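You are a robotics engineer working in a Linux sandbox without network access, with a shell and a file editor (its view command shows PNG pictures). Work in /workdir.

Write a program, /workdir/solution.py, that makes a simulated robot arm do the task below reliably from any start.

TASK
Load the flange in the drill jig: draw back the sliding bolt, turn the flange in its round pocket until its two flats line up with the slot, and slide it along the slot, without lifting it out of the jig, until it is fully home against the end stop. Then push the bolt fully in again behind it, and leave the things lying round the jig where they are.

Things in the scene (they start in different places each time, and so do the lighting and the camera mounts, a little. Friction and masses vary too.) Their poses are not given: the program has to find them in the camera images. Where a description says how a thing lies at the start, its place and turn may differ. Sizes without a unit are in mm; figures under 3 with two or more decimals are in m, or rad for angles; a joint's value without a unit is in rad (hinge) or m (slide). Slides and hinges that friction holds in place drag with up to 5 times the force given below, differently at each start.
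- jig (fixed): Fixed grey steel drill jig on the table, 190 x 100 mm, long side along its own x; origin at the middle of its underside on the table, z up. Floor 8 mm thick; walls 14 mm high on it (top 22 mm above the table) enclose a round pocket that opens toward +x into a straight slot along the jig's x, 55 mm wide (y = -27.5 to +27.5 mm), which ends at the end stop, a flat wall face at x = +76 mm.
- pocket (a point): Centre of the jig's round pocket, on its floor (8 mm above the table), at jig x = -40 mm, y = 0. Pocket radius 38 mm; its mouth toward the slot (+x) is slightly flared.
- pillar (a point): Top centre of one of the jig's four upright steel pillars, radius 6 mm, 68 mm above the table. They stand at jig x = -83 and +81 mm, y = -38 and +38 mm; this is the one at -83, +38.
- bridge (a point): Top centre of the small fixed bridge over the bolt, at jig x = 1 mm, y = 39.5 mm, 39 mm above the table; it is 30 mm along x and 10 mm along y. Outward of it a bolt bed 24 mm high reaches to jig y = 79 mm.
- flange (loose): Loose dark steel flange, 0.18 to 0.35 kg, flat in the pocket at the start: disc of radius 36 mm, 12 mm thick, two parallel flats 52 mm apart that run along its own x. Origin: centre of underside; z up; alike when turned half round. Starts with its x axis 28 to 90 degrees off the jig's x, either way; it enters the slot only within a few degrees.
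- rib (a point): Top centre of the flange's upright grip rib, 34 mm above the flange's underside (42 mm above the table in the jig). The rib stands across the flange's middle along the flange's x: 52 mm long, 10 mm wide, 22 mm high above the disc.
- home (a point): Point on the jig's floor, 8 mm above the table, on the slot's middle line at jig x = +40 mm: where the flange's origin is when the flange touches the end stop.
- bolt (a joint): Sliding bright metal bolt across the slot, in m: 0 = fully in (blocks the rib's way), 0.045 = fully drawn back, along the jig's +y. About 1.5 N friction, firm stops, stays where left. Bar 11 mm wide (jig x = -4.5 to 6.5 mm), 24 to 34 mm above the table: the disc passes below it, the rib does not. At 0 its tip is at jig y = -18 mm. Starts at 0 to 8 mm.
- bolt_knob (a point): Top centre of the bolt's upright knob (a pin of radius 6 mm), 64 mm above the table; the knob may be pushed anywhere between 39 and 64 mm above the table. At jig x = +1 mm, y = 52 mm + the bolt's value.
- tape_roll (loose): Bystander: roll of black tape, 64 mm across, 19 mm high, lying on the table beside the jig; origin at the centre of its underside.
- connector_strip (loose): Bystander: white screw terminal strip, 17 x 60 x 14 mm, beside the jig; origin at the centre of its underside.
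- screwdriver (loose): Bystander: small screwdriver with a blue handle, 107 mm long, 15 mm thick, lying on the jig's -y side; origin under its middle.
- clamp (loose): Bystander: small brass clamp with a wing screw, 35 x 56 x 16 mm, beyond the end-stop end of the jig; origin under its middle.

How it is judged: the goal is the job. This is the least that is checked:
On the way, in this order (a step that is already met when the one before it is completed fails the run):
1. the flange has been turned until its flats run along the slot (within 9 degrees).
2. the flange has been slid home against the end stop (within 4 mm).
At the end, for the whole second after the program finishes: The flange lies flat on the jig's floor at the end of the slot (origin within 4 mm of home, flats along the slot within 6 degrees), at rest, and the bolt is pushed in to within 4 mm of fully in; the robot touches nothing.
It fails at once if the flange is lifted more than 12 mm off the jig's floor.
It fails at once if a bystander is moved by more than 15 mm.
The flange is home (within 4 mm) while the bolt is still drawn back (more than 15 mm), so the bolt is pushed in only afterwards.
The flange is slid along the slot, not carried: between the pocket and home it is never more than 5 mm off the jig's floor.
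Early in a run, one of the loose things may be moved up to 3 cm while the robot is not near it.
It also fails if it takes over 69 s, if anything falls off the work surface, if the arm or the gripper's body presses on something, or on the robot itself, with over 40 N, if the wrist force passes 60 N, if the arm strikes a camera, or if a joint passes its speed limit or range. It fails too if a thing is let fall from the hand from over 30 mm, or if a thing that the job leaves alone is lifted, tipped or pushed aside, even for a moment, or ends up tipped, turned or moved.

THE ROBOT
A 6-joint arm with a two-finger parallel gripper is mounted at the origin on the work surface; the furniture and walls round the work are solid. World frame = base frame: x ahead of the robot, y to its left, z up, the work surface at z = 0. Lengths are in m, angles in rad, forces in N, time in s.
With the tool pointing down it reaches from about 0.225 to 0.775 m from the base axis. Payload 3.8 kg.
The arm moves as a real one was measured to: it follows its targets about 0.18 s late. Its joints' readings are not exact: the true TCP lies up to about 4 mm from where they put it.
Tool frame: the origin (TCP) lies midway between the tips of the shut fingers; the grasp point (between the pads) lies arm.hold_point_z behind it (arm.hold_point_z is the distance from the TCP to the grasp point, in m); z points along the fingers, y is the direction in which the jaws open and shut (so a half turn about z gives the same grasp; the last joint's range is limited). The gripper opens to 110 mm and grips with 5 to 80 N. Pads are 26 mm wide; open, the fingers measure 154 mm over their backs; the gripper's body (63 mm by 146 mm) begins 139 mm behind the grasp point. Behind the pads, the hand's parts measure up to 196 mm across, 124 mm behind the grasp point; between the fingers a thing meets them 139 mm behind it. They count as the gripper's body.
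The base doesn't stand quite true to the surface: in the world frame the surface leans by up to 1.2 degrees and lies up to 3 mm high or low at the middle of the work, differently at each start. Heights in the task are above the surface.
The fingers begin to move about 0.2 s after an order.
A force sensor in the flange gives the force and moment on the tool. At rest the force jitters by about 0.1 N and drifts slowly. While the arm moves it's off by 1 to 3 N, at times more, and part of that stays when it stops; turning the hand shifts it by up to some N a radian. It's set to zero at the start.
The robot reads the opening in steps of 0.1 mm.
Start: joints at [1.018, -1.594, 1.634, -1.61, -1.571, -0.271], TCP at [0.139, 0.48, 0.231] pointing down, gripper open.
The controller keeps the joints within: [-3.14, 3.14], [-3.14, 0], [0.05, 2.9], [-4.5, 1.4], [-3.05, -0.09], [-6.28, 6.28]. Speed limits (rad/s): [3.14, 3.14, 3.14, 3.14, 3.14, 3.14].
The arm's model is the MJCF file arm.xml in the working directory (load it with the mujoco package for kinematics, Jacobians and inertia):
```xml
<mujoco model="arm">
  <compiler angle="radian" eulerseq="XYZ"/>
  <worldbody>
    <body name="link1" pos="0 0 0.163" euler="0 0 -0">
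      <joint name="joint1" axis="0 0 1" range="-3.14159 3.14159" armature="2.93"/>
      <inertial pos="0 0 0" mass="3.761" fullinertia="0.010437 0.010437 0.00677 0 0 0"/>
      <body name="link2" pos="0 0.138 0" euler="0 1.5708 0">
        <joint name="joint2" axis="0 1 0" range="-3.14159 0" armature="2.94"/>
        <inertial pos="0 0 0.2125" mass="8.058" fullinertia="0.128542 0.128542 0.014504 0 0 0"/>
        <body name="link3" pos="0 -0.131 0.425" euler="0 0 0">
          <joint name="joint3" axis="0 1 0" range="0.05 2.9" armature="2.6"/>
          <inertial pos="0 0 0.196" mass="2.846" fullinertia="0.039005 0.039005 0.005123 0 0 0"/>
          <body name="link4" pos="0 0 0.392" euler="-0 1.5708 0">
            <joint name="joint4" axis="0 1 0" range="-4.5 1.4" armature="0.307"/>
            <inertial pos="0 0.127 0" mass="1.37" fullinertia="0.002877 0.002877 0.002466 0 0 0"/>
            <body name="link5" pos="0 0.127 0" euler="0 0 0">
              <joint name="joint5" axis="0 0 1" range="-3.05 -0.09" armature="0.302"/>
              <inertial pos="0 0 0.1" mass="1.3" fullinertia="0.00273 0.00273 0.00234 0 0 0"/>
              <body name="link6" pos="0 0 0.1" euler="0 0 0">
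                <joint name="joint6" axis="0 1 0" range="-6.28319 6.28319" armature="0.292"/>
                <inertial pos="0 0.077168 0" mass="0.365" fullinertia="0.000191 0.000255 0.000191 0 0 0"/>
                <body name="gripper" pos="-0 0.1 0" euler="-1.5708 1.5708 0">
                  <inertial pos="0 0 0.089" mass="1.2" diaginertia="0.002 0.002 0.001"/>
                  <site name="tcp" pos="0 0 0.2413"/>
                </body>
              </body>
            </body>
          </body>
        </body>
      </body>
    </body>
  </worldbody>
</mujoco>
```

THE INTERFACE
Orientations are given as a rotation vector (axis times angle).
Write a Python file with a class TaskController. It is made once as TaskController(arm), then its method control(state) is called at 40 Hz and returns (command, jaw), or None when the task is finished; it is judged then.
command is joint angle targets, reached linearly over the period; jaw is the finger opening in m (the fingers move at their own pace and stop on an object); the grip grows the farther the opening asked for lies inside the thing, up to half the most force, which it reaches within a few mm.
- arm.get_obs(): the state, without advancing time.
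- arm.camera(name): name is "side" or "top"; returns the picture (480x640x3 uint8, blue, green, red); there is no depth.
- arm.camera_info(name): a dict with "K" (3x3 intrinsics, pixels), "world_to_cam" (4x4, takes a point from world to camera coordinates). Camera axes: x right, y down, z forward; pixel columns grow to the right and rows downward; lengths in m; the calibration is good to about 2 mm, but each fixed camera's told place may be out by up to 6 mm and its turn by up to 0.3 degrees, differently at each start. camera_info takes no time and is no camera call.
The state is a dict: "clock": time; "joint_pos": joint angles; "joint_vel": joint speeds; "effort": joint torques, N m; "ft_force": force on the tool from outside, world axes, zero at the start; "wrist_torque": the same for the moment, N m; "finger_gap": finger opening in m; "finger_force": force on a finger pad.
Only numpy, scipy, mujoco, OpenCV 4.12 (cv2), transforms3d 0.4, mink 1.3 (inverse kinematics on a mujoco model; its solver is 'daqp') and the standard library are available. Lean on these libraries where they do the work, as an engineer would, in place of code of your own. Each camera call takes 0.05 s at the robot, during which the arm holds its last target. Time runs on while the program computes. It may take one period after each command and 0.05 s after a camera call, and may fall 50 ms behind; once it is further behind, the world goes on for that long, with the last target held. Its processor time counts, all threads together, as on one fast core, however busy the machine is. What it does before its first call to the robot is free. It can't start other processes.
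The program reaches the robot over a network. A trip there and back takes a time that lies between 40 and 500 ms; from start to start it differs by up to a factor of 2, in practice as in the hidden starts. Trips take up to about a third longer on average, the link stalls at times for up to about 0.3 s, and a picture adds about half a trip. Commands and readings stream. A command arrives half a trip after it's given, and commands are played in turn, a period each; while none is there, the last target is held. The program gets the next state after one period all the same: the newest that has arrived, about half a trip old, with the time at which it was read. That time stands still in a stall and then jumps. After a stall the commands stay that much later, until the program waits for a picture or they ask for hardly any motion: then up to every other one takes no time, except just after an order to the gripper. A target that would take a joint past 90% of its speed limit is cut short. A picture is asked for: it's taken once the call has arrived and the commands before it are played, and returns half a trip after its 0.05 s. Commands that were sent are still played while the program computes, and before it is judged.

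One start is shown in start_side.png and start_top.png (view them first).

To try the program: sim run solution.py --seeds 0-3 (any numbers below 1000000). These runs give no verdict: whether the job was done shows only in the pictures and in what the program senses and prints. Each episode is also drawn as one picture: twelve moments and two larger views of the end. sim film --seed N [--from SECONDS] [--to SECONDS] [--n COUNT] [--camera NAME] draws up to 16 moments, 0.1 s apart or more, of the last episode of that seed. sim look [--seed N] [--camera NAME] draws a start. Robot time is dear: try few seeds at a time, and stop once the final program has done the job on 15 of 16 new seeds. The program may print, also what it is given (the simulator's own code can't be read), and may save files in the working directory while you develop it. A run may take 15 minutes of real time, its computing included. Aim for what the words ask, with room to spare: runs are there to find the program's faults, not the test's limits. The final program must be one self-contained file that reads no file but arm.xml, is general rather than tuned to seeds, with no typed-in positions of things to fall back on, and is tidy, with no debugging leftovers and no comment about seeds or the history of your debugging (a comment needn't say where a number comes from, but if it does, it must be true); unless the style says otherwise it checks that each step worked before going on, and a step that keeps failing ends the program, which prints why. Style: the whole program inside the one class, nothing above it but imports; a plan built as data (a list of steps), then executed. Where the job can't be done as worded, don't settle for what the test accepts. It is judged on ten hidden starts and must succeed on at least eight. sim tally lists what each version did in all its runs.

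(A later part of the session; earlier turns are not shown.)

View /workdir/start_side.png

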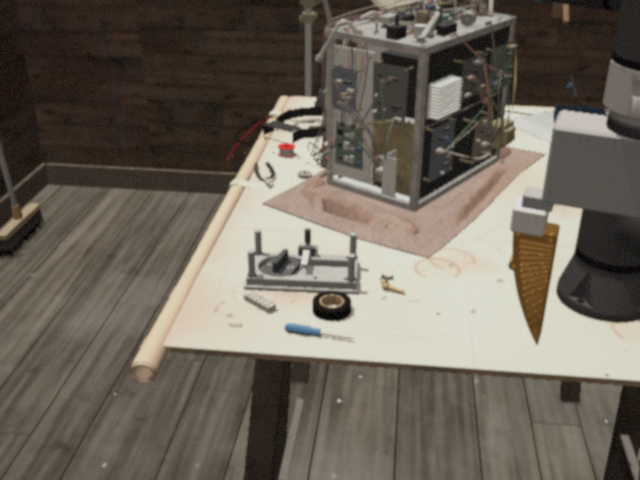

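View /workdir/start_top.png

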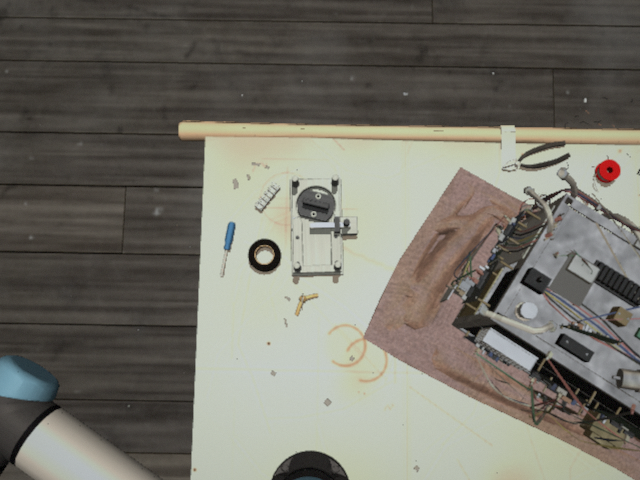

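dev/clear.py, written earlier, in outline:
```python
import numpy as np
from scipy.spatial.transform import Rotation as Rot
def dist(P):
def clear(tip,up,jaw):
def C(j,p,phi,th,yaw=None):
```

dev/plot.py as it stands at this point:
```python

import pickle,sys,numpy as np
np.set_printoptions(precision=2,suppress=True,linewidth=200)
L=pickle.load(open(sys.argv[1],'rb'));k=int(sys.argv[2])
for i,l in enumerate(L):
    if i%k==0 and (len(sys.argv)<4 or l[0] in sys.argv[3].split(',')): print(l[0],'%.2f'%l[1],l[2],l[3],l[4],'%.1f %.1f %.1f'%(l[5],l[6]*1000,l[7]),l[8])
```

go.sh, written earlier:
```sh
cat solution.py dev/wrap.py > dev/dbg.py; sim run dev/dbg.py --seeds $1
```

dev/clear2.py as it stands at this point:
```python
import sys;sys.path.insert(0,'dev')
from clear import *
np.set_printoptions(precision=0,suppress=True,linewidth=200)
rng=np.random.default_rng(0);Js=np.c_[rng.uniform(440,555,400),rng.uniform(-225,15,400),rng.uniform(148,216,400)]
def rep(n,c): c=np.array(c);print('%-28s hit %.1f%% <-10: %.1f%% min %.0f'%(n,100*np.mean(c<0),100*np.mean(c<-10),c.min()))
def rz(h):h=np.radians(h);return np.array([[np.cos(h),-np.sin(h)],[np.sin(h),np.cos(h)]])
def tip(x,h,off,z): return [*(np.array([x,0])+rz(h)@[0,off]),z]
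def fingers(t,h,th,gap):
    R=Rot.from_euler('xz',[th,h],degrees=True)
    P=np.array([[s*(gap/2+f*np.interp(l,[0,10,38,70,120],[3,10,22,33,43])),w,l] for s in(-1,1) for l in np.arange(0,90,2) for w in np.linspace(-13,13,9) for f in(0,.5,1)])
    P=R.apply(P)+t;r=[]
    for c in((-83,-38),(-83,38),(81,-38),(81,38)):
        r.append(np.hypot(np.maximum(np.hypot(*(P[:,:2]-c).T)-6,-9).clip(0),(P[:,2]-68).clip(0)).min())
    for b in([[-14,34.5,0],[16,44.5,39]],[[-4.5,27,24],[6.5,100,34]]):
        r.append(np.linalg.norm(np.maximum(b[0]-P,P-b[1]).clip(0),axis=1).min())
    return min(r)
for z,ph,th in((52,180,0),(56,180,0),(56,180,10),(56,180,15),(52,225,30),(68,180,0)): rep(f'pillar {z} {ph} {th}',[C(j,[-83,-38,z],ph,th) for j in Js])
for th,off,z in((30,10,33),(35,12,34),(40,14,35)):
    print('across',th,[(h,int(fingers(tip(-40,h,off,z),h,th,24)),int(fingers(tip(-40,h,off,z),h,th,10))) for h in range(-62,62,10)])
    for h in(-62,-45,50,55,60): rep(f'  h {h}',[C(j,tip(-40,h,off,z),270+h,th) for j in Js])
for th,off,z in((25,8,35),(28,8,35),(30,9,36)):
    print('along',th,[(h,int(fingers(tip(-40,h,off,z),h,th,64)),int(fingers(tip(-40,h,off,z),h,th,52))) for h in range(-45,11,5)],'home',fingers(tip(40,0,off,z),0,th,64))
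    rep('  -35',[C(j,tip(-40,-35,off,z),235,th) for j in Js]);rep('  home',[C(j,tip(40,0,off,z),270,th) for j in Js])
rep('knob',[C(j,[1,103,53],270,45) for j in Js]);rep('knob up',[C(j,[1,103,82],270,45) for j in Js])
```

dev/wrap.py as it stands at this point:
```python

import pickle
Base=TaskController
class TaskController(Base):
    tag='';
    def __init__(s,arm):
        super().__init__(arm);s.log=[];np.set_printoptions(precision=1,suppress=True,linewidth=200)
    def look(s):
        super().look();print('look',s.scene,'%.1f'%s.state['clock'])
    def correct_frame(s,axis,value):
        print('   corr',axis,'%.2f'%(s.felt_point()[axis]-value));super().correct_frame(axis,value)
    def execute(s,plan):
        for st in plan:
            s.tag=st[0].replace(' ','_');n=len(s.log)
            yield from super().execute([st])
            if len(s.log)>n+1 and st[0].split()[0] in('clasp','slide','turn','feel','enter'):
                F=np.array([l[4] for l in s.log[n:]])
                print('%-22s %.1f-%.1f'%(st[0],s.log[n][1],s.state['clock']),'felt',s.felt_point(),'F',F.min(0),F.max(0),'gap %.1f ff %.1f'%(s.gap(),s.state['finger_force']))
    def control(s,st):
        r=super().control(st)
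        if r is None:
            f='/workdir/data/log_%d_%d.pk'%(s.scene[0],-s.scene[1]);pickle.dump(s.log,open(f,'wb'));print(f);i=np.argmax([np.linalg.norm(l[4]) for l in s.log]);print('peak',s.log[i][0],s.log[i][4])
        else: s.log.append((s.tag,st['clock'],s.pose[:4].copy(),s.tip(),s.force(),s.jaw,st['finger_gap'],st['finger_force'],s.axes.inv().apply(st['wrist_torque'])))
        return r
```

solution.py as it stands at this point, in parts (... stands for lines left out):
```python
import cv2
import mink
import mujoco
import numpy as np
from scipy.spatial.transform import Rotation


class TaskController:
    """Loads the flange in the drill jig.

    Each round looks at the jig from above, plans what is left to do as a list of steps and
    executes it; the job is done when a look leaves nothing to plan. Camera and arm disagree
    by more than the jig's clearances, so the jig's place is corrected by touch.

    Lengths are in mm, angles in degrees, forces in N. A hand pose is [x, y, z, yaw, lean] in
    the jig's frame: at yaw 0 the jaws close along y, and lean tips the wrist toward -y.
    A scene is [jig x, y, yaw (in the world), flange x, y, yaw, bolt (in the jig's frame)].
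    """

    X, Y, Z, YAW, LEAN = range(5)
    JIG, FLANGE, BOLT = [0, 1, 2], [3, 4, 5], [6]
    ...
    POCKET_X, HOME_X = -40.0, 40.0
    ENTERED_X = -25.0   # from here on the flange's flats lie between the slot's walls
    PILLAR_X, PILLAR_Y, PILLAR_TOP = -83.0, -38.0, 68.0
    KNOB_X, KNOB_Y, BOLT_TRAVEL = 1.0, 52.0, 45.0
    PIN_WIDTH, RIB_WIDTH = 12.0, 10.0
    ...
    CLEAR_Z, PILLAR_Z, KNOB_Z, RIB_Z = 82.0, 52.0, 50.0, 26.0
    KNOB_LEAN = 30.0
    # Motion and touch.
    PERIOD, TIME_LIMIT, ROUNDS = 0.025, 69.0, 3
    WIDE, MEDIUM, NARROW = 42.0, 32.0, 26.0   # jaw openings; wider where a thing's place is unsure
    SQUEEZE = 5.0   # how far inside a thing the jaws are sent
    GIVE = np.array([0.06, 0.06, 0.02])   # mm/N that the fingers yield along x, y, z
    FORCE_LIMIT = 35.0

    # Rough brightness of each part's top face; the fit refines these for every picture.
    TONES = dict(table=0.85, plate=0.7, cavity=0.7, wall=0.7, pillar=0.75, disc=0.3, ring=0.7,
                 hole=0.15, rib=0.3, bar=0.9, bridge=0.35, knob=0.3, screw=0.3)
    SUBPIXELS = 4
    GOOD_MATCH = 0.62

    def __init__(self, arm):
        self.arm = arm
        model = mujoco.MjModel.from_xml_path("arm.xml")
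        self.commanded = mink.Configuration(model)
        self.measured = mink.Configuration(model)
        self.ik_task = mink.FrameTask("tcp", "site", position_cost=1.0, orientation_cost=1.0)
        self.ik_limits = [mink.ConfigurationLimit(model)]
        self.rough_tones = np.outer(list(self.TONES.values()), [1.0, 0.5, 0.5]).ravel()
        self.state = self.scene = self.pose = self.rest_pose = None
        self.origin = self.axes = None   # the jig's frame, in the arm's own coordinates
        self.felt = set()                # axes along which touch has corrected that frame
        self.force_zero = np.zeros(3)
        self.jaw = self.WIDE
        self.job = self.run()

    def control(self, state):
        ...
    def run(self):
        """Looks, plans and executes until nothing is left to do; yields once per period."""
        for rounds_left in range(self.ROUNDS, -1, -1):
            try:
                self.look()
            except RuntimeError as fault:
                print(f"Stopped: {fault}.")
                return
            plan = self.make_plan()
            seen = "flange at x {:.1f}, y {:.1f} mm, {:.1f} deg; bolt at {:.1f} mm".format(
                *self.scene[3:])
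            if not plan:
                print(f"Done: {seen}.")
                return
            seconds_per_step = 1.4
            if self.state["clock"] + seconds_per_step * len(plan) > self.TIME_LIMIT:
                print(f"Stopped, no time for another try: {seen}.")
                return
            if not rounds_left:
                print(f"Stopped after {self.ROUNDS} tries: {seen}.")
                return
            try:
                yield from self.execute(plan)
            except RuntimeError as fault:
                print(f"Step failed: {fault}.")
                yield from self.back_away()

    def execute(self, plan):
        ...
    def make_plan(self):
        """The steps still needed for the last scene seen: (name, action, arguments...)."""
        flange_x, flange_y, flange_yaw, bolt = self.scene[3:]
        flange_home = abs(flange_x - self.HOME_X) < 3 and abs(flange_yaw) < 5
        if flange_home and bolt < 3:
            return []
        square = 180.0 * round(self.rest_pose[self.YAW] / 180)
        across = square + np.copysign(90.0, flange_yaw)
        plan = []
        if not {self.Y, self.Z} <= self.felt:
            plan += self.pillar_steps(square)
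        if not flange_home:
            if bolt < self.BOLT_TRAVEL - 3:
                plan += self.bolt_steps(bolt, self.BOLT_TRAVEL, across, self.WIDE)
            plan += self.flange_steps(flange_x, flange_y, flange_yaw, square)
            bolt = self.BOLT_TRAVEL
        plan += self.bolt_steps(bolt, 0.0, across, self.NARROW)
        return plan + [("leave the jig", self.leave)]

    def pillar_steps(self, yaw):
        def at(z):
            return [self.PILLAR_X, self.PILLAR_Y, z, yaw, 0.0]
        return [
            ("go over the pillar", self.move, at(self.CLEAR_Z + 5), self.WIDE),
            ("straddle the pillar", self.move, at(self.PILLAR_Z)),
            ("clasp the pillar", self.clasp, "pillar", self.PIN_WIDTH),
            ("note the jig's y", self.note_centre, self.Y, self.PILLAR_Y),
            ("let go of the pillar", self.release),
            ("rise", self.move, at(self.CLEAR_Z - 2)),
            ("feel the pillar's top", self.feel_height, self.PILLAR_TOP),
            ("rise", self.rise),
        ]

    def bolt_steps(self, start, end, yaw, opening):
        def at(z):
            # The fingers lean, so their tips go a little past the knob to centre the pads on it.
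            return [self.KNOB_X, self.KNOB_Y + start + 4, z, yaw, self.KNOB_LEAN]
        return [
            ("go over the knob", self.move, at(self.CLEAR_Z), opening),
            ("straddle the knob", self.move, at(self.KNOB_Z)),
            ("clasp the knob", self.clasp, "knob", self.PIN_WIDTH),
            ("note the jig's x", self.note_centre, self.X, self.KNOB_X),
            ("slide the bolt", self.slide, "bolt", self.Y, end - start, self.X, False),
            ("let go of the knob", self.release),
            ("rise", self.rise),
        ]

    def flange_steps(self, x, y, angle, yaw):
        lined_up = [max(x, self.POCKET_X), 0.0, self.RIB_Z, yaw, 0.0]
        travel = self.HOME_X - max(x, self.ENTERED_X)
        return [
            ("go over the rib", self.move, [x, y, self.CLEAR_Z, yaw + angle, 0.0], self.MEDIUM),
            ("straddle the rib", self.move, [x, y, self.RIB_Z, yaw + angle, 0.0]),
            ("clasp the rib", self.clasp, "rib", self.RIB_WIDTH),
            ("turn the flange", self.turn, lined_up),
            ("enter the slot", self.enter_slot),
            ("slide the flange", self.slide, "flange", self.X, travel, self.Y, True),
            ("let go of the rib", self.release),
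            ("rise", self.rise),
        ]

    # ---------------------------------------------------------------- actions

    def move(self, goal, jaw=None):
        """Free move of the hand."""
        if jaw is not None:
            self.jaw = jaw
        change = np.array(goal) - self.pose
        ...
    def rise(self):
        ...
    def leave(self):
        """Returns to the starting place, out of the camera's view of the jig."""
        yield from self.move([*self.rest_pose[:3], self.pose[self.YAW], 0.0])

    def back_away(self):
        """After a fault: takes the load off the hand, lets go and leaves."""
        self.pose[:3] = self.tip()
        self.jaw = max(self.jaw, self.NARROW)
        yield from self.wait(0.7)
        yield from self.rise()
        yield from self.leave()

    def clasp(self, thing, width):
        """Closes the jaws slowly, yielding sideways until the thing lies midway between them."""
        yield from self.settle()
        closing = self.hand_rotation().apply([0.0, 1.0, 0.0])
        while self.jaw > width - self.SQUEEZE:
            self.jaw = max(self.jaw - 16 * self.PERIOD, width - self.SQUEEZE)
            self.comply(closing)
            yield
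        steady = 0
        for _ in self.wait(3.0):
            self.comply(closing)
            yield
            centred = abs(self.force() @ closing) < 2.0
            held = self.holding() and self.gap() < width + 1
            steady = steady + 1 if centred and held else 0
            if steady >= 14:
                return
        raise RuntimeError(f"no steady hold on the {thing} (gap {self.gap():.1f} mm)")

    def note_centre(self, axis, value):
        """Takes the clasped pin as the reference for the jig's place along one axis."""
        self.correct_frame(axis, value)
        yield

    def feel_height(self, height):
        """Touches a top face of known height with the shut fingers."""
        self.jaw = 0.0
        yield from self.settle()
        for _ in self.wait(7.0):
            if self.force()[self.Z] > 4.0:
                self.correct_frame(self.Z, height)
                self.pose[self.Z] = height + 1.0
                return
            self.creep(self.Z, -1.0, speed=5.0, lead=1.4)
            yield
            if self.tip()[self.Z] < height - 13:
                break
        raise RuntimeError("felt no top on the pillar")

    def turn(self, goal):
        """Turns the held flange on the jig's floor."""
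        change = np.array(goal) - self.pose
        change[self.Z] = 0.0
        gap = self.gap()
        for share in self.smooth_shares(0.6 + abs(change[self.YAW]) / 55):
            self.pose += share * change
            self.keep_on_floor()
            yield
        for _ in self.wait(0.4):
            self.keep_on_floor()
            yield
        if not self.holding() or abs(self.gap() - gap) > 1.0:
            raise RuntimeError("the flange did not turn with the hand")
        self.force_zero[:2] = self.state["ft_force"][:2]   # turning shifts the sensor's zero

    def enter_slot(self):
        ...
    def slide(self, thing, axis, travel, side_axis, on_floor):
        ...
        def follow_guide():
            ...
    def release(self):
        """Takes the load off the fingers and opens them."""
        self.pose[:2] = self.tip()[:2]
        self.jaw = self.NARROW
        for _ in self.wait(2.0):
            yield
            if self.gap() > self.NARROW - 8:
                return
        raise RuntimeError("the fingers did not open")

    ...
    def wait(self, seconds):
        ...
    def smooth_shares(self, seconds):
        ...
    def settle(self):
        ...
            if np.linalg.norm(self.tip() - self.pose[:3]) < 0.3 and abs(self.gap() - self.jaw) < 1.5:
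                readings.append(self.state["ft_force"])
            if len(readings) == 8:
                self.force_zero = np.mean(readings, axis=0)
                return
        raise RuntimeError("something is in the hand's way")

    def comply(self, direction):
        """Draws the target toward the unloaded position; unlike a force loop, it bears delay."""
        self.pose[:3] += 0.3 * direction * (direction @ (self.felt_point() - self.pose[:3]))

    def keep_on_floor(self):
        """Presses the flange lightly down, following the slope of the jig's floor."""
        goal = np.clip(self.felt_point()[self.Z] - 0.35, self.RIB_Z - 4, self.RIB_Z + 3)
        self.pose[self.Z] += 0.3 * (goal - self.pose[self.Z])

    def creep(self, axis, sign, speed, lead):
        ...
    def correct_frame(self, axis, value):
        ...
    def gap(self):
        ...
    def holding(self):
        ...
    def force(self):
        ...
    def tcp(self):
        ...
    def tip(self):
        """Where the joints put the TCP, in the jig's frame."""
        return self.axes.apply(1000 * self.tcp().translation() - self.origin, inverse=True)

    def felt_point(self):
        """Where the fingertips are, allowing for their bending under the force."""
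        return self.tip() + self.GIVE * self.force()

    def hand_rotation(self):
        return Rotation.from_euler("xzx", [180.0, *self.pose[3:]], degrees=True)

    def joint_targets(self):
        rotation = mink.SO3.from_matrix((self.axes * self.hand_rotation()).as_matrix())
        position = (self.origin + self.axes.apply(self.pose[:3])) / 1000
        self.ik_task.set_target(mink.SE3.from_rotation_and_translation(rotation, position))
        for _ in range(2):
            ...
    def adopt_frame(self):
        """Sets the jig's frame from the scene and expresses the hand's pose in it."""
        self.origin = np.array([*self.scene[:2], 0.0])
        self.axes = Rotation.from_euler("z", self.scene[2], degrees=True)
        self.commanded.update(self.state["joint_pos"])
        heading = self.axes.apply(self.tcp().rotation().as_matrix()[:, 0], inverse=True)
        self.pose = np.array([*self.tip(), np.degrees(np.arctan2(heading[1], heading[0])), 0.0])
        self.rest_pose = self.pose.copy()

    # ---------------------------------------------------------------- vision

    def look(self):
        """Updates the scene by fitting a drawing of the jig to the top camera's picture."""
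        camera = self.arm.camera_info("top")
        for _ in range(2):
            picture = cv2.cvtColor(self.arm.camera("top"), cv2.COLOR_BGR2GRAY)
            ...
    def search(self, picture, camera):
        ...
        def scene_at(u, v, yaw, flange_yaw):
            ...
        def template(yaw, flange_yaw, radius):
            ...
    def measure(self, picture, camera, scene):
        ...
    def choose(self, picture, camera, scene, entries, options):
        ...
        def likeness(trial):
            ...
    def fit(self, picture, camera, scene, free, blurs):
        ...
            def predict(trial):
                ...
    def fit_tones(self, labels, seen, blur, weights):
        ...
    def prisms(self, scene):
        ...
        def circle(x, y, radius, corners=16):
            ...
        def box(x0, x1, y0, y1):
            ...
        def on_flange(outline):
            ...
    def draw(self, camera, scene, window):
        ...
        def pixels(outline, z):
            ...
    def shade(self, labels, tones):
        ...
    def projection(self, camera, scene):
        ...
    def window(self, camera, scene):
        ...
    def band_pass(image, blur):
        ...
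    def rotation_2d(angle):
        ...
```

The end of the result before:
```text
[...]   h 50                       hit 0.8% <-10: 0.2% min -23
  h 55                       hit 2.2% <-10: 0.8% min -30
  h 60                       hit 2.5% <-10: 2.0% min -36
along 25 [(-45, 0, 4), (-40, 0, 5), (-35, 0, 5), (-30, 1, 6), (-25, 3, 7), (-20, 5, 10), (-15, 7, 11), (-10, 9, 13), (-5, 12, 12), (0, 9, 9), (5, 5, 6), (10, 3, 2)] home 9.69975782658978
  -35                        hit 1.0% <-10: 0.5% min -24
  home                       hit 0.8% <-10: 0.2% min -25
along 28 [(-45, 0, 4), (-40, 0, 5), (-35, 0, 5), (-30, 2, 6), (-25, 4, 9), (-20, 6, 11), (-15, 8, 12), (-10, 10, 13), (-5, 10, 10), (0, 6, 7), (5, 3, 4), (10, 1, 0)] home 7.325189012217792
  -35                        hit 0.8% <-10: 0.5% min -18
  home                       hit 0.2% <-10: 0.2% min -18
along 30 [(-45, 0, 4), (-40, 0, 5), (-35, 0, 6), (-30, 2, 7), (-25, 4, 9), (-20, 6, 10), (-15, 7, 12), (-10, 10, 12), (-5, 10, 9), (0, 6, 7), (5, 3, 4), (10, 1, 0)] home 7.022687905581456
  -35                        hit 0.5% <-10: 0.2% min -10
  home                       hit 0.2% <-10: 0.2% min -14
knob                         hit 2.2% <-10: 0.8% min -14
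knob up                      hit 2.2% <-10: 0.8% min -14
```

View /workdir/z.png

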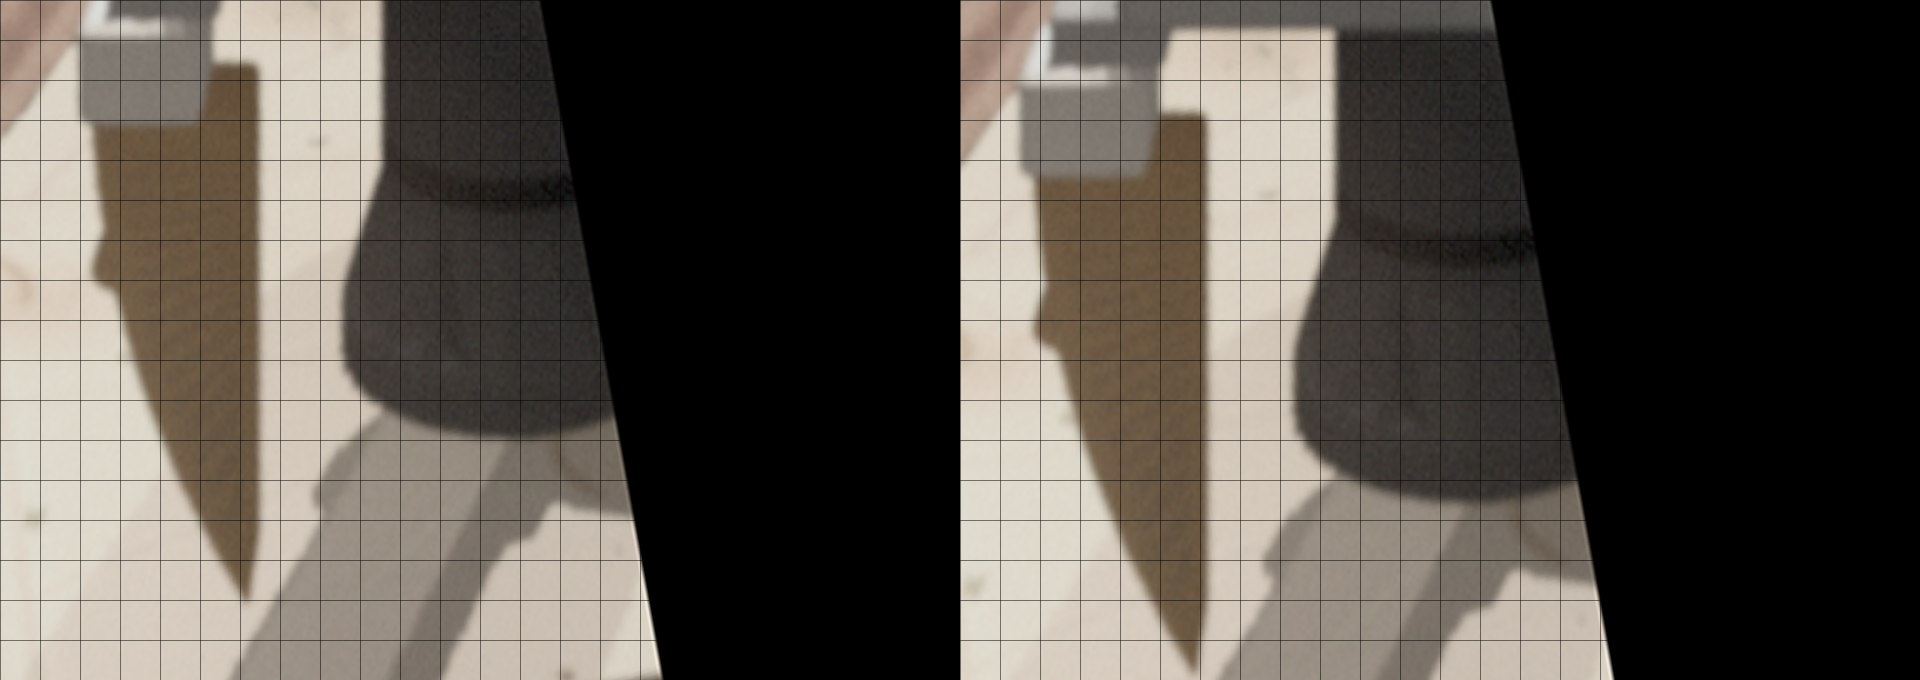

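```bash
cd /workdir; cat > dev/clear3.py <<'E'
import sys;sys.path.insert(0,'dev')
import clear
from clear import *
rng=np.random.default_rng(1);N=500;Js=np.c_[rng.uniform(440,555,N),rng.uniform(-225,15,N),rng.uniform(148,216,N)];As=rng.uniform(28,90,N)*rng.choice([-1,1],N)
def rz(h):h=np.radians(h);return np.array([[np.cos(h),-np.sin(h)],[np.sin(h),np.cos(h)]])
def tip(x,h,off,z): return [*(np.array([x,0])+rz(h)@[0,off]),z]
def rep(n,c): c=np.array(c);print('%-28s hit %.1f%% <-10: %.1f%% min %.0f'%(n,100*np.mean(c<0),100*np.mean(c<-10),c.min()))
full=clear.BOX.copy()
for name,B in(('with pipes',full),('no pipes',full[:4])):
  clear.BOX=B;print(name)
  for th in(30,35,40):
    f=lambda j,h:min(C(j,tip(-40,h,12,z),270+h,th) for z in(34,82))
    s=np.array([f(j,a-90*np.sign(a)) for j,a in zip(Js,As)]);e1=np.array([f(j,64) for j in Js]);e2=np.array([f(j,-90) for j in Js])
    rep(f'{th} start',s);rep(' end 64',e1);rep(' end -90',e2)
    for y in(185,195):rep(f' rule {y}',np.where(Js[:,2]>y,e2,e1))
    print('   worst end64',Js[np.argsort(e1)[:5]].round().tolist())
  for p in((55,180,0),(55,180,8),(68,180,0),(68,180,8)): rep(str(p),[C(j,[-83,-38,p[0]],*p[1:]) for j in Js])
E
python dev/clear3.py
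```

```text
Traceback (most recent call last):
  File "/workdir/dev/clear3.py", line 8, in <module>
    full=clear.BOX.copy()
         ^^^^^^^^^
AttributeError: 'function' object has no attribute 'BOX'
```

```bash
cd /workdir; sed -i 's/^import clear$/import clear as cl/; s/clear\.BOX/cl.BOX/g' dev/clear3.py; python dev/clear3.py
```

```text
with pipes
30 start                     hit 1.6% <-10: 0.8% min -27
 end 64                      hit 8.0% <-10: 4.4% min -33
 end -90                     hit 16.6% <-10: 13.6% min -62
 rule 185                    hit 3.2% <-10: 1.2% min -26
 rule 195                    hit 4.0% <-10: 1.6% min -26
   worst end64 [[444.0, -214.0, 210.0], [551.0, -214.0, 213.0], [549.0, -219.0, 214.0], [551.0, -199.0, 216.0], [541.0, -219.0, 158.0]]
35 start                     hit 1.0% <-10: 0.2% min -14
 end 64                      hit 5.6% <-10: 3.2% min -38
 end -90                     hit 12.8% <-10: 10.4% min -60
 rule 185                    hit 1.2% <-10: 0.4% min -12
 rule 195                    hit 1.2% <-10: 0.2% min -11
   worst end64 [[490.0, -217.0, 216.0], [444.0, -214.0, 210.0], [460.0, -215.0, 206.0], [484.0, -214.0, 211.0], [456.0, -220.0, 200.0]]
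40 start                     hit 0.4% <-10: 0.0% min -4
 end 64                      hit 5.6% <-10: 3.8% min -42
 end -90                     hit 10.8% <-10: 7.6% min -59
 rule 185                    hit 0.2% <-10: 0.0% min -2
 rule 195                    hit 0.6% <-10: 0.0% min -2
   worst end64 [[490.0, -217.0, 216.0], [444.0, -214.0, 210.0], [484.0, -214.0, 211.0], [488.0, -216.0, 209.0], [460.0, -215.0, 206.0]]
(55, 180, 0)                 hit 8.4% <-10: 4.4% min -23
(55, 180, 8)                 hit 3.0% <-10: 1.4% min -40
(68, 180, 0)                 hit 4.6% <-10: 0.4% min -13
(68, 180, 8)                 hit 2.0% <-10: 1.2% min -40
no pipes
30 start                     hit 1.0% <-10: 0.4% min -25
 end 64                      hit 7.4% <-10: 4.2% min -33
 end -90                     hit 2.2% <-10: 1.0% min -46
 rule 185                    hit 2.2% <-10: 0.8% min -24
 rule 195                    hit 3.4% <-10: 1.4% min -24
   worst end64 [[444.0, -214.0, 210.0], [551.0, -214.0, 213.0], [549.0, -219.0, 214.0], [551.0, -199.0, 216.0], [456.0, -220.0, 200.0]]
35 start                     hit 0.4% <-10: 0.0% min -8
 end 64                      hit 5.6% <-10: 3.2% min -38
 end -90                     hit 1.8% <-10: 0.8% min -32
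 rule 185                    hit 1.0% <-10: 0.2% min -11
 rule 195                    hit 1.2% <-10: 0.2% min -11
   worst end64 [[490.0, -217.0, 216.0], [444.0, -214.0, 210.0], [460.0, -215.0, 206.0], [484.0, -214.0, 211.0], [456.0, -220.0, 200.0]]
40 start                     hit 0.2% <-10: 0.0% min -4
 end 64                      hit 5.6% <-10: 3.8% min -42
 end -90                     hit 1.0% <-10: 0.8% min -23
 rule 185                    hit 0.2% <-10: 0.0% min -2
 rule 195                    hit 0.6% <-10: 0.0% min -2
   worst end64 [[490.0, -217.0, 216.0], [444.0, -214.0, 210.0], [484.0, -214.0, 211.0], [488.0, -216.0, 209.0], [460.0, -215.0, 206.0]]
(55, 180, 0)                 hit 1.4% <-10: 0.6% min -23
(55, 180, 8)                 hit 0.4% <-10: 0.2% min -14
(68, 180, 0)                 hit 0.6% <-10: 0.2% min -13
(68, 180, 8)                 hit 0.2% <-10: 0.0% min -2
```

```bash
cd /workdir; python - <<'E'
s=open('solution.py').read()
def rep(a,b):
    global s
    assert s.count(a)==1,a
    s=s.replace(a,b)
def between(a,b,new):
    global s
    i=s.index(a);j=s.index(b,i);s=s[:i]+new+s[j:]
between('    Lengths are in mm','    # Rough brightness','''    An upright hand would bring the forearm down on the machine that stands on the bolt's side
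    of the jig, so the hand leans away from it. It can only lean along its pads; the rib is
    therefore held across for most of the turn, and lengthwise for the rest and for the slide.

    Lengths are in mm, angles in degrees, forces in N. A hand pose is [x, y, z, heading, lean]
    in the jig's frame: at heading 0 the jaws close along x and the wrist leans toward -y.
    A scene is [jig x, y, yaw (in the world), flange x, y, yaw, bolt (in the jig's frame)].
    """

    X, Y, Z, HEADING, LEAN = range(5)
    JIG, FLANGE, BOLT = [0, 1, 2], [3, 4, 5], [6]

    # The jig.
    POCKET_X, HOME_X = -40.0, 40.0
    ENTERED_X = -25.0   # from here on the flange's flats lie between the slot's walls
    PILLAR_X, PILLAR_Y, PILLAR_TOP = -83.0, -38.0, 68.0
    KNOB_X, KNOB_Y, BOLT_TRAVEL = 1.0, 52.0, 45.0

    # Grips: the thing's width, the jaw opening round it, the fingertips' height, the lean, and
    # how far past the thing's centre the leaning tips reach.
    Grip = namedtuple("Grip", "name width opening z lean reach")
    PILLAR = Grip("pillar", 12.0, 24.0, 55.0, 0.0, 0.0)
    KNOB = Grip("knob", 12.0, 24.0, 53.0, 45.0, 6.0)
    RIB_SIDES = Grip("rib's sides", 10.0, 22.0, 34.0, 36.0, 15.0)
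    RIB_ENDS = Grip("rib's ends", 52.0, 61.0, 35.0, 28.0, 7.0)
    ENDS_RANGE = (-28.0, 3.0)   # flange yaws at which fingers on the rib's ends miss the pillars
    WIDE = 50.0     # opening round a pin that has only been seen, not yet felt
    SQUEEZE = 5.0   # how far inside a thing the jaws are sent
    CLEAR_Z = 84.0  # fingertip height that clears the whole jig

    # Motion and touch.
    PERIOD, TIME_LIMIT, ROUNDS = 0.025, 69.0, 3
    GIVE = np.array([0.045, 0.045, 0.02])   # mm/N that the fingers yield along x, y, z
    FORCE_LIMIT = 35.0

''')
rep("import cv2\n","from collections import namedtuple\n\nimport cv2\n")
rep("self.state = self.scene = self.pose = self.rest_pose = None","self.state = self.scene = self.pose = self.rest_place = None\n        self.grip = self.PILLAR")
between("        square = 180.0 * round","    # ---------------------------------------------------------------- actions",'''        plan = []
        if not {self.Y, self.Z} <= self.felt:
            plan += self.pillar_steps()
        if not flange_home:
            if bolt < self.BOLT_TRAVEL - 3:
                plan += self.bolt_steps(bolt, self.BOLT_TRAVEL, self.WIDE)
            plan += self.flange_steps(flange_x, flange_y, flange_yaw)
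            bolt = self.BOLT_TRAVEL
        plan += self.bolt_steps(bolt, 0.0, self.KNOB.opening)
        return plan + [("leave the jig", self.leave)]

    def hold_steps(self, grip, centre, heading, opening, work):
        """Takes hold of a thing, does the steps in `work`, lets go and rises."""
        x, y = centre + self.reach(grip, heading)
        return [
            (f"go over the {grip.name}", self.move, [x, y, self.CLEAR_Z, heading, grip.lean], opening),
            (f"straddle the {grip.name}", self.move, [x, y, grip.z, heading, grip.lean]),
            (f"clasp the {grip.name}", self.clasp, grip),
            *work,
            (f"let go of the {grip.name}", self.release),
            ("rise", self.rise),
        ]

    def pillar_steps(self):
        steps = self.hold_steps(self.PILLAR, [self.PILLAR_X, self.PILLAR_Y], -90.0, self.WIDE, [
            ("note the jig's y", self.note_centre, self.Y, self.PILLAR_Y),
        ])
        return steps + [
            ("feel the pillar's top", self.feel_height, self.PILLAR_TOP),
            ("rise", self.rise),
        ]

    def bolt_steps(self, start, end, opening):
        return self.hold_steps(self.KNOB, [self.KNOB_X, self.KNOB_Y + start], 0.0, opening, [
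            ("note the jig's x", self.note_centre, self.X, self.KNOB_X),
            ("slide the bolt", self.slide, "bolt", self.Y, end - start, self.X, False),
        ])

    def flange_steps(self, x, y, yaw):
        steps = []
        if not self.ENDS_RANGE[0] <= yaw <= self.ENDS_RANGE[1]:
            # Of two ways to end the turn, take the one that leans more to the robot's left.
            handover = self.ENDS_RANGE[0] + 2
            end_yaw, end_heading = min([(0.0, -90.0), (handover, handover + 90)],
                                       key=lambda end: np.cos(np.radians(self.scene[2] + end[1])))
            heading = yaw - np.copysign(90.0, yaw)
            steps += self.hold_steps(self.RIB_SIDES, [x, y], heading, self.RIB_SIDES.opening, [
                ("turn the flange", self.turn, [self.POCKET_X, 0.0], end_heading),
            ])
            x, y, yaw = self.POCKET_X, 0.0, end_yaw
        travel = self.HOME_X - max(x, self.ENTERED_X)
        return steps + self.hold_steps(self.RIB_ENDS, [x, y], yaw, self.RIB_ENDS.opening, [
            ("line the flats up", self.turn, [x, 0.0], 0.0),
            ("enter the slot", self.enter_slot),
            ("slide the flange", self.slide, "flange", self.X, travel, self.Y, True),
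        ])

''')
rep("[*self.rest_pose[:3], self.pose[self.YAW], 0.0]","[*self.rest_place, self.pose[self.HEADING], 0.0]")
rep("max(self.jaw, self.NARROW)","max(self.jaw, self.grip.opening)")
between("    def clasp(","    def note_centre",'''    def clasp(self, grip):
        """Closes the jaws slowly, yielding until the thing lies midway between them."""
        self.grip = grip
        yield from self.settle()
        closing = self.hand_rotation().apply([0.0, 1.0, 0.0])
        shut = grip.width - self.SQUEEZE
        while self.jaw > shut:
            self.jaw = max(self.jaw - 16 * self.PERIOD, shut)
            self.comply(closing)
            yield
        steady = 0
        for _ in self.wait(3.0):
            self.comply(*np.eye(3))
            yield
            centred = abs(self.force() @ closing) < 3.0
            held = self.holding() and shut - 1 < self.gap() < grip.width + 1
            steady = steady + 1 if centred and held else 0
            if steady >= 10:
                return
        raise RuntimeError(f"no steady hold on the {grip.name} (gap {self.gap():.1f} mm)")

''')
rep('''        self.jaw = 0.0
        yield from self.settle()''','''        self.jaw = 0.0
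        yield from self.move([*self.pose[:2], height + 11, *self.pose[3:]])
        yield from self.settle()''')
between("    def turn(","        for _ in self.wait(0.4)",'''    def turn(self, centre, heading):
        """Turns the held flange about its own centre, which ends up at `centre`."""
        angle = heading - self.pose[self.HEADING]
        place = self.pose[:2] - self.reach(self.grip, self.pose[self.HEADING])
        shift, gap = centre - place, self.gap()
        for share in self.smooth_shares(0.4 + abs(angle) / 60):
            place += share * shift
            self.pose[self.HEADING] += share * angle
            self.pose[:2] = place + self.reach(self.grip, self.pose[self.HEADING])
            self.keep_on_floor()
            yield
''')
rep('''        self.jaw = self.NARROW
''','''        self.jaw = self.grip.opening
''')
rep("self.gap() > self.NARROW - 8","self.gap() > self.grip.width + 4")
between("    def comply(","    def keep_on_floor",'''    def comply(self, *directions):
        """Draws the target toward the unloaded position; unlike a force loop, it bears delay."""
        offset = self.felt_point() - self.pose[:3]
        for direction in directions:
            self.pose[:3] += 0.3 * (offset @ direction) * direction

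''')
rep("self.RIB_Z - 4, self.RIB_Z + 3","self.grip.z - 3.5, self.grip.z + 3")
rep('''    def hand_rotation(self):
        return Rotation.from_euler("xzx", [180.0, *self.pose[3:]], degrees=True)
''','''    def reach(self, grip, heading):
        """From the centre of a held thing to the fingertips, seen from above."""
        return self.rotation_2d(heading) @ [0.0, grip.reach]

    def hand_rotation(self):
        down = Rotation.from_euler("xz", [180.0, 90.0], degrees=True)
        return Rotation.from_euler("xz", self.pose[[self.LEAN, self.HEADING]], degrees=True) * down
''')
between("        heading = self.axes.apply(self.tcp()","    # ---------------------------------------------------------------- vision",'''        jaws = self.axes.apply(self.tcp().rotation().as_matrix()[:, 1], inverse=True)
        self.rest_place = self.tip()
        self.pose = np.array([*self.rest_place, np.degrees(np.arctan2(jaws[1], jaws[0])), 0.0])

''')
rep("seconds_per_step = 1.4","seconds_per_step = 1.3")
open('solution.py','w').write(s)
w=open('dev/wrap.py').read().replace("'enter')","'enter','line')").replace("F=np.array([l[4] for l in s.log[n:]])","F=np.array([l[4] for l in s.log[n+(32 if 'clasp' in st[0] else 0):]])")
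open('dev/wrap.py','w').write(w)
E
sh dev/go.sh 114,123
```

```text
seed 114: ran (55.77 s, 1.54 s of it while the program computed)
  peaks (forces smoothed over 0.04 s; joint_speed as a share of its limit): {'wrist_N': 24.77, 'joint_speed': 0.75}
  printed:
    look [ 477.  -211.9  197.   -40.     0.8  -87.9    8. ] 0.0
    clasp the pillar       4.7-8.6 felt [-82.9 -43.4  54.7] F [ -0.4 -16.2  -1.4] [3.4 0.6 6.7] gap 7.8 ff 33.5
       corr 1 -5.37
       corr 2 0.42
    feel the pillar's top  9.6-12.8 felt [-83.  -37.9  68. ] F [-0.7 -0.7 -1.2] [0.9 0.9 4. ] gap 0.4 ff 2.1
    clasp the knob         15.1-19.3 felt [-10.9  64.9  53. ] F [-24.2  -2.   -5.7] [0.8 1.9 0.9] gap 8.4 ff 40.0
       corr 0 -11.92
    slide the bolt         19.4-22.7 felt [  0.6 103.4  53.6] F [-0.6 -7.  -0.8] [2.2 0.9 6.6] gap 8.4 ff 40.0
    clasp the rib's sides  25.3-27.4 felt [-40.5  15.8  34. ] F [-0.2 -0.3 -0.4] [1.  0.5 0.5] gap 7.5 ff 40.0
    turn the flange        27.4-29.8 felt [-25.1   0.3  32.9] F [-1.1 -0.9 -0.7] [ 1.8  5.8 11. ] gap 7.5 ff 40.0
    clasp the rib's ends   32.9-34.9 felt [-40.1   7.   35. ] F [-0.6 -0.3 -0.5] [0.2 0.5 0.5] gap 48.6 ff 40.0
    line the flats up      34.9-35.7 felt [-40.1   7.1  35. ] F [-0.4 -1.3 -0.2] [0.7 0.2 3.1] gap 48.6 ff 40.0
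    enter the slot         35.7-37.7 felt [-24.8   8.1  34.9] F [-2.3 -0.3  1.2] [0.4 1.5 3.2] gap 48.6 ff 40.0
    slide the flange       37.7-41.9 felt [40.3  9.9 34.6] F [-6.9 -1.7  0.3] [-0.7  1.6  3.5] gap 48.6 ff 40.0
    clasp the knob         44.5-46.6 felt [  0.5 103.   53. ] F [-3.5 -0.5 -1. ] [0.3 1.5 0.6] gap 8.4 ff 40.0
       corr 0 -0.47
    slide the bolt         46.6-49.8 felt [ 1.4 58.2 52.3] F [-2.5 -0.7 -8.4] [0.5 8.  0.6] gap 8.2 ff 39.9
    look [ 477.  -211.9  197.    39.6    2.3    0.9    0.5] 53.8
    Done: flange at x 39.6, y 2.3 mm, 0.9 deg; bolt at 0.5 mm.
    /workdir/data/log_477_211.pk
    peak clasp_the_knob [-24.2   1.3  -5.6]
seed 123: ran (69.33 s, 1.32 s of it while the program computed)
  peaks (forces smoothed over 0.04 s; joint_speed as a share of its limit): {'wrist_N': 34.73, 'joint_speed': 0.79}
  printed:
    look [ 531.1 -219.6  161.7  -41.2   -0.1   63.1    7.9] 0.0
    clasp the pillar       4.6-8.9 felt [-83.1 -33.2  55. ] F [-1.3 -0.5 -3.1] [ 0.4 16.8  0.4] gap 7.8 ff 37.1
       corr 1 4.81
       corr 2 -0.41
    feel the pillar's top  9.8-13.6 felt [-83.1 -38.   68. ] F [-0.9 -0.7 -0.8] [0.9 0.8 3.6] gap 0.4 ff 2.0
    clasp the knob         15.9-20.1 felt [ 2.5 66.  52.8] F [-2.  -3.8 -1.6] [15.2  1.4  6.5] gap 8.2 ff 40.0
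       corr 0 1.45
    slide the bolt         20.1-23.8 felt [  1.  104.4  52.7] F [ -1.7 -10.5  -1.2] [3.1 1.2 3.6] gap 8.2 ff 40.0
    clasp the rib's sides  26.4-28.6 felt [-34.4  13.3  34. ] F [-0.6 -0.5 -0.5] [0.5 0.4 0.3] gap 7.4 ff 40.0
    Step failed: too much force in 'turn the flange'.
    look [ 531.1 -219.6  161.7  -39.3    1.4  -47.9   45.2] 34.4
    clasp the rib's sides  38.8-40.8 felt [-49.4  12.6  34. ] F [-0.4 -0.4 -0.5] [0.5 0.4 0.4] gap 7.5 ff 40.0
    turn the flange        40.8-42.0 felt [-53.7   6.9  34.2] F [-0.4 -0.5 -0.3] [1.2 3.  6.4] gap 7.5 ff 40.0
    clasp the rib's ends   45.2-47.0 felt [-36.9   6.3  35. ] F [-0.5 -0.3 -0.3] [0.4 0.4 0.5] gap 48.5 ff 40.0
    line the flats up      47.0-48.3 felt [-40.2   7.1  35.1] F [-0.2 -0.5 -0.2] [2.  0.7 4.9] gap 48.5 ff 40.0
    enter the slot         48.3-50.4 felt [-24.8   7.6  35.3] F [-1.7 -0.3  1.2] [0.1 0.7 3.4] gap 48.5 ff 40.0
    slide the flange       50.4-54.5 felt [40.3  8.6 35.9] F [-7.4 -0.8 -0.7] [-0.5  0.7  3.4] gap 48.5 ff 40.0
    clasp the knob         57.2-59.5 felt [  0.9 103.   53. ] F [-0.8 -0.4 -0.6] [0.2 0.3 0.4] gap 8.1 ff 40.0
       corr 0 -0.08
    slide the bolt         59.5-63.2 felt [ 1.1 58.  53.1] F [-2.2 -0.7 -2.9] [0.2 6.2 0.2] gap 8.1 ff 40.0
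    look [ 531.1 -219.6  161.7   40.4    0.5    0.8    0.3] 67.4
    Done: flange at x 40.4, y 0.5 mm, 0.8 deg; bolt at 0.3 mm.
    /workdir/data/log_531_219.pk
    peak turn_the_flange [25.  -3.7 27.1]
seed 114 drawn, picture: /workdir/pics/film_21_114.png
seed 123 drawn, picture: /workdir/pics/film_21_123.png
2 run
```

```bash
cd /workdir; python dev/plot.py data/log_531_219.pk 3 turn_the_flange | cut -c1-150 | head -32; echo; python dev/plot.py data/log_477_211.pk 4 turn_the_flange | cut -c1-150;  sim film --seed 123 --from 28 --to 31 --n 6 --camera side
```

```text
turn_the_flange 28.61 [-34.42  13.28  33.81 -26.88] [-34.42  13.28  33.99] [-0.08 -0.34 -0.06] 5.0 7.4 40.0 [-1.33  0.68 -0.07]
turn_the_flange 28.68 [-34.47  13.31  33.7  -26.67] [-34.42  13.28  33.99] [-0.1   0.19 -0.27] 5.0 7.4 40.0 [-1.33  0.7  -0.08]
turn_the_flange 28.77 [-34.61  13.38  33.66 -26.02] [-34.42  13.29  34.  ] [ 0.17 -0.22 -0.27] 5.0 7.4 40.0 [-1.32  0.7  -0.07]
turn_the_flange 28.84 [-34.89  13.52  33.64 -24.78] [-34.42  13.28  33.98] [ 0.2  -0.18  0.5 ] 5.0 7.4 40.0 [-1.27  0.55 -0.13]
turn_the_flange 28.93 [-35.33  13.73  33.64 -22.81] [-34.47  13.32  33.96] [ 0.12 -0.64  1.56] 5.0 7.4 40.0 [-1.1   0.4  -0.17]
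turn_the_flange 29.00 [-35.97  14.    33.63 -20.06] [-34.59  13.41  33.94] [ 0.45 -0.44  1.72] 5.0 7.4 40.0 [-0.98  0.41 -0.15]
turn_the_flange 29.07 [-36.8   14.29  33.61 -16.53] [-34.75  13.52  33.9 ] [-0.08 -0.31  2.79] 5.0 7.4 40.0 [-0.94  0.43 -0.11]
turn_the_flange 29.15 [-37.83  14.58  33.6  -12.23] [-35.13  13.7   33.88] [ 1.34 -0.58  2.66] 5.0 7.4 40.0 [-0.86  0.42 -0.08]
turn_the_flange 29.22 [-39.05  14.81  33.59  -7.23] [-35.58  13.91  33.88] [ 0.37 -0.29  2.4 ] 5.0 7.4 40.0 [-0.75  0.35 -0.06]
turn_the_flange 29.30 [-40.44  14.92  33.59  -1.63] [-36.38  14.21  33.86] [-0.02 -0.16  4.2 ] 5.0 7.4 40.0 [-0.59  0.25 -0.08]
turn_the_flange 29.37 [-41.95  14.89  33.6    4.44] [-37.25  14.48  33.84] [ 0.18 -0.14  5.79] 5.0 7.4 40.0 [-0.4   0.15 -0.1 ]
turn_the_flange 29.43 [-43.53  14.68  33.62  10.85] [-38.3   14.74  33.83] [-0.17 -1.13  7.32] 5.0 7.4 40.0 [-0.17  0.05 -0.1 ]
turn_the_flange 29.51 [-45.11  14.26  33.63  17.45] [-39.6   14.9   33.79] [ 4.76 -3.41 10.3 ] 5.0 7.5 40.0 [-0.06 -0.92 -0.78]
turn_the_flange 29.60 [-46.65  13.65  33.67  24.07] [-41.43  14.96  33.76] [ 8.13 -3.76 14.69] 5.0 7.5 40.0 [ 0.39 -1.95 -1.51]
turn_the_flange 29.68 [-48.07  12.88  33.73  30.56] [-42.71  14.99  33.69] [16.38 -7.12 20.73] 5.0 7.5 40.0 [ 0.83 -3.67 -2.77]
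turn_the_flange 29.75 [-49.34  11.99  33.77  36.76] [-44.25  14.75  33.68] [17.46 -7.91 23.03] 5.0 7.5 40.0 [ 1.09 -3.87 -2.95]
turn_the_flange 29.82 [-50.42  11.03  33.76  42.53] [-45.55  14.6   33.56] [22.93 -6.78 25.12] 5.0 7.5 40.0 [ 1.51 -4.58 -3.56]
turn_the_flange 29.90 [-45.83  14.54  33.54  44.34] [-46.92  14.18  33.54] [22.43 -6.36 26.4 ] 22.0 7.5 40.0 [ 1.43 -3.99 -3.1 ]
turn_the_flange 29.98 [-45.83  14.54  33.54  44.34] [-48.25  13.69  33.62] [24.36 -3.87 27.57] 22.0 7.5 40.0 [ 1.85 -3.97 -3.26]
turn_the_flange 30.05 [-45.83  14.54  33.54  44.34] [-49.23  13.1   33.69] [18.95 -6.12 24.47] 22.0 7.5 40.0 [ 0.61 -2.41 -1.81]
turn_the_flange 30.12 [-45.83  14.54  33.54  44.34] [-48.75  13.29  33.89] [ 7.05 -7.58 15.36] 22.0 7.5 40.0 [-1.46  0.06  0.52]
turn_the_flange 30.18 [-45.83  14.54  33.54  44.34] [-48.01  13.2   34.05] [  5.99 -11.71  11.94] 22.0 7.5 40.0 [-3.07  0.22  1.31]
turn_the_flange 30.26 [-45.83  14.54  33.54  44.34] [-46.46  14.18  33.48] [ 4.68  2.38 -0.64] 22.0 17.9 0.0 [-1.1  -1.1  -0.07]
turn_the_flange 30.35 [-45.83  14.54  33.54  44.34] [-45.94  14.54  33.39] [ 3.23  2.28 -0.18] 22.0 21.4 0.0 [-1.13 -1.02 -0.02]
turn_the_flange 30.42 [-45.83  14.54  33.54  44.34] [-45.92  14.58  33.5 ] [ 3.57  1.98 -0.45] 22.0 21.9 0.0 [-1.13 -1.   -0.01]
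turn_the_flange 30.50 [-45.83  14.54  33.54  44.34] [-45.85  14.56  33.51] [ 3.49  2.28 -0.13] 22.0 21.9 0.0 [-1.13 -0.99  0.  ]
turn_the_flange 30.57 [-45.83  14.54  33.71  44.34] [-45.84  14.56  33.53] [ 3.18  2.35 -0.31] 22.0 22.1 0.0 [-1.13 -1.    0.  ]
turn_the_flange 30.65 [-45.83  14.54  35.7   44.34] [-45.84  14.55  33.54] [ 3.7   2.12 -0.57] 22.0 22.1 0.0 [-1.12 -1.    0.  ]
turn_the_flange 30.70 [-45.83  14.54  40.84  44.34] [-45.83  14.55  33.54] [ 3.28  1.9  -0.73] 22.0 22.1 0.0 [-1.14 -1.   -0.  ]
turn_the_flange 30.80 [-45.83  14.54  48.94  44.34] [-45.82  14.55  33.59] [ 3.16  2.17 -0.63] 22.0 22.1 0.0 [-1.14 -1.    0.  ]
turn_the_flange 30.87 [-45.83  14.54  58.77  44.34] [-45.77  14.53  34.07] [ 3.8   1.65 -1.15] 22.0 22.1 0.0 [-1.16 -1.03 -0.01]
turn_the_flange 30.94 [-45.83  14.54  68.6   44.34] [-45.71  14.53  36.13] [ 3.88  1.69 -1.85] 22.0 22.1 0.0 [-1.2  -1.04  0.01]

turn_the_flange 27.48 [-40.44  15.8   33.83   2.05] [-40.46  15.8   34.01] [ 0.28 -0.1   0.17] 5.0 7.5 40.0 [-1.44 -0.11 -0.03]
turn_the_flange 27.57 [-40.34  15.8   33.7    1.68] [-40.45  15.81  34.01] [ 0.43  0.47 -0.18] 5.0 7.5 40.0 [-1.43 -0.08 -0.01]
turn_the_flange 27.67 [-40.01  15.79  33.68   0.42] [-40.44  15.83  34.02] [-0.04  0.05 -0.13] 5.0 7.5 40.0 [-1.39 -0.02  0.01]
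turn_the_flange 27.77 [-39.36  15.76  33.67  -2.07] [-40.44  15.83  34.02] [ 0.17  0.44 -0.26] 5.0 7.5 40.0 [-1.39 -0.03  0.02]
turn_the_flange 27.88 [-38.35  15.66  33.66  -5.96] [-40.44  15.82  33.99] [ 0.7  -0.22  0.76] 5.0 7.5 40.0 [-1.39 -0.1  -0.05]
turn_the_flange 27.98 [-36.99  15.4   33.63 -11.26] [-40.42  15.83  33.92] [ 0.31 -0.26  1.73] 5.0 7.5 40.0 [-1.32 -0.05  0.01]
turn_the_flange 28.07 [-35.32  14.91  33.61 -17.85] [-40.27  15.89  33.91] [ 0.09 -0.15  1.8 ] 5.0 7.5 40.0 [-1.2   0.02  0.06]
turn_the_flange 28.18 [-33.47  14.1   33.58 -25.52] [-39.85  15.92  33.87] [0.45 0.06 2.11] 5.0 7.5 40.0 [-1.08  0.05  0.04]
turn_the_flange 28.27 [-31.56  12.93  33.53 -33.97] [-39.15  15.94  33.75] [ 0.64 -0.04  3.07] 5.0 7.5 40.0 [-0.9   0.08  0.02]
turn_the_flange 28.38 [-29.75  11.41  33.4  -42.85] [-38.16  15.87  33.6 ] [-0.06  0.6   3.97] 5.0 7.5 40.0 [-0.72  0.1   0.01]
turn_the_flange 28.48 [-28.18   9.62  33.31 -51.77] [-36.98  15.72  33.47] [-0.04  0.15  5.83] 5.0 7.5 40.0 [-0.36  0.08  0.01]
turn_the_flange 28.56 [-26.93   7.68  33.22 -60.36] [-35.86  15.44  33.35] [-0.08  0.66  8.81] 5.0 7.5 40.0 [-0.1   0.01  0.01]
turn_the_flange 28.67 [-26.04   5.75  33.1  -68.26] [-34.32  14.79  33.19] [0.09 1.49 9.41] 5.0 7.5 40.0 [ 0.19 -0.08  0.02]
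turn_the_flange 28.77 [-25.49   3.98  32.98 -75.14] [-32.83  13.89  33.04] [-0.35  1.89  9.89] 5.0 7.5 40.1 [ 0.32 -0.18  0.02]
turn_the_flange 28.87 [-25.18   2.48  32.86 -80.78] [-31.34  12.55  32.94] [-0.89  2.78 10.09] 5.0 7.5 40.1 [ 0.34 -0.24  0.04]
turn_the_flange 28.97 [-25.05   1.34  32.77 -85.03] [-29.83  10.88  32.87] [-0.46  3.89 10.44] 5.0 7.5 40.1 [ 0.23 -0.16  0.04]
turn_the_flange 29.07 [-25.01   0.58  32.69 -87.86] [-28.28   8.76  32.83] [-0.36  3.59  8.6 ] 5.0 7.5 40.1 [0.07 0.09 0.05]
turn_the_flange 29.18 [-25.     0.16  32.64 -89.4 ] [-27.08   6.73  32.8 ] [-0.06  4.71  7.58] 5.0 7.5 40.0 [-0.06  0.34  0.  ]
turn_the_flange 29.27 [-25.     0.01  32.58 -89.95] [-26.19   4.82  32.78] [0.53 5.05 5.96] 5.0 7.5 40.0 [-0.11  0.63 -0.02]
turn_the_flange 29.38 [-25.    -0.    32.54 -90.  ] [-25.63   3.19  32.77] [0.97 4.52 4.26] 5.0 7.5 40.0 [-0.17  0.88 -0.08]
turn_the_flange 29.48 [-25.    -0.    32.52 -90.  ] [-25.33   1.92  32.79] [-0.03  4.98  3.66] 5.0 7.5 40.0 [-0.21  1.05 -0.16]
turn_the_flange 29.57 [-25.    -0.    32.56 -90.  ] [-25.2    1.15  32.85] [0.12 5.79 3.33] 5.0 7.5 40.0 [-0.15  1.04 -0.15]
turn_the_flange 29.67 [-25.    -0.    32.57 -90.  ] [-25.14   0.62  32.85] [0.95 5.49 3.79] 5.0 7.5 40.0 [-0.17  1.07 -0.16]
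picture: /workdir/pics/part_1_123.png
```

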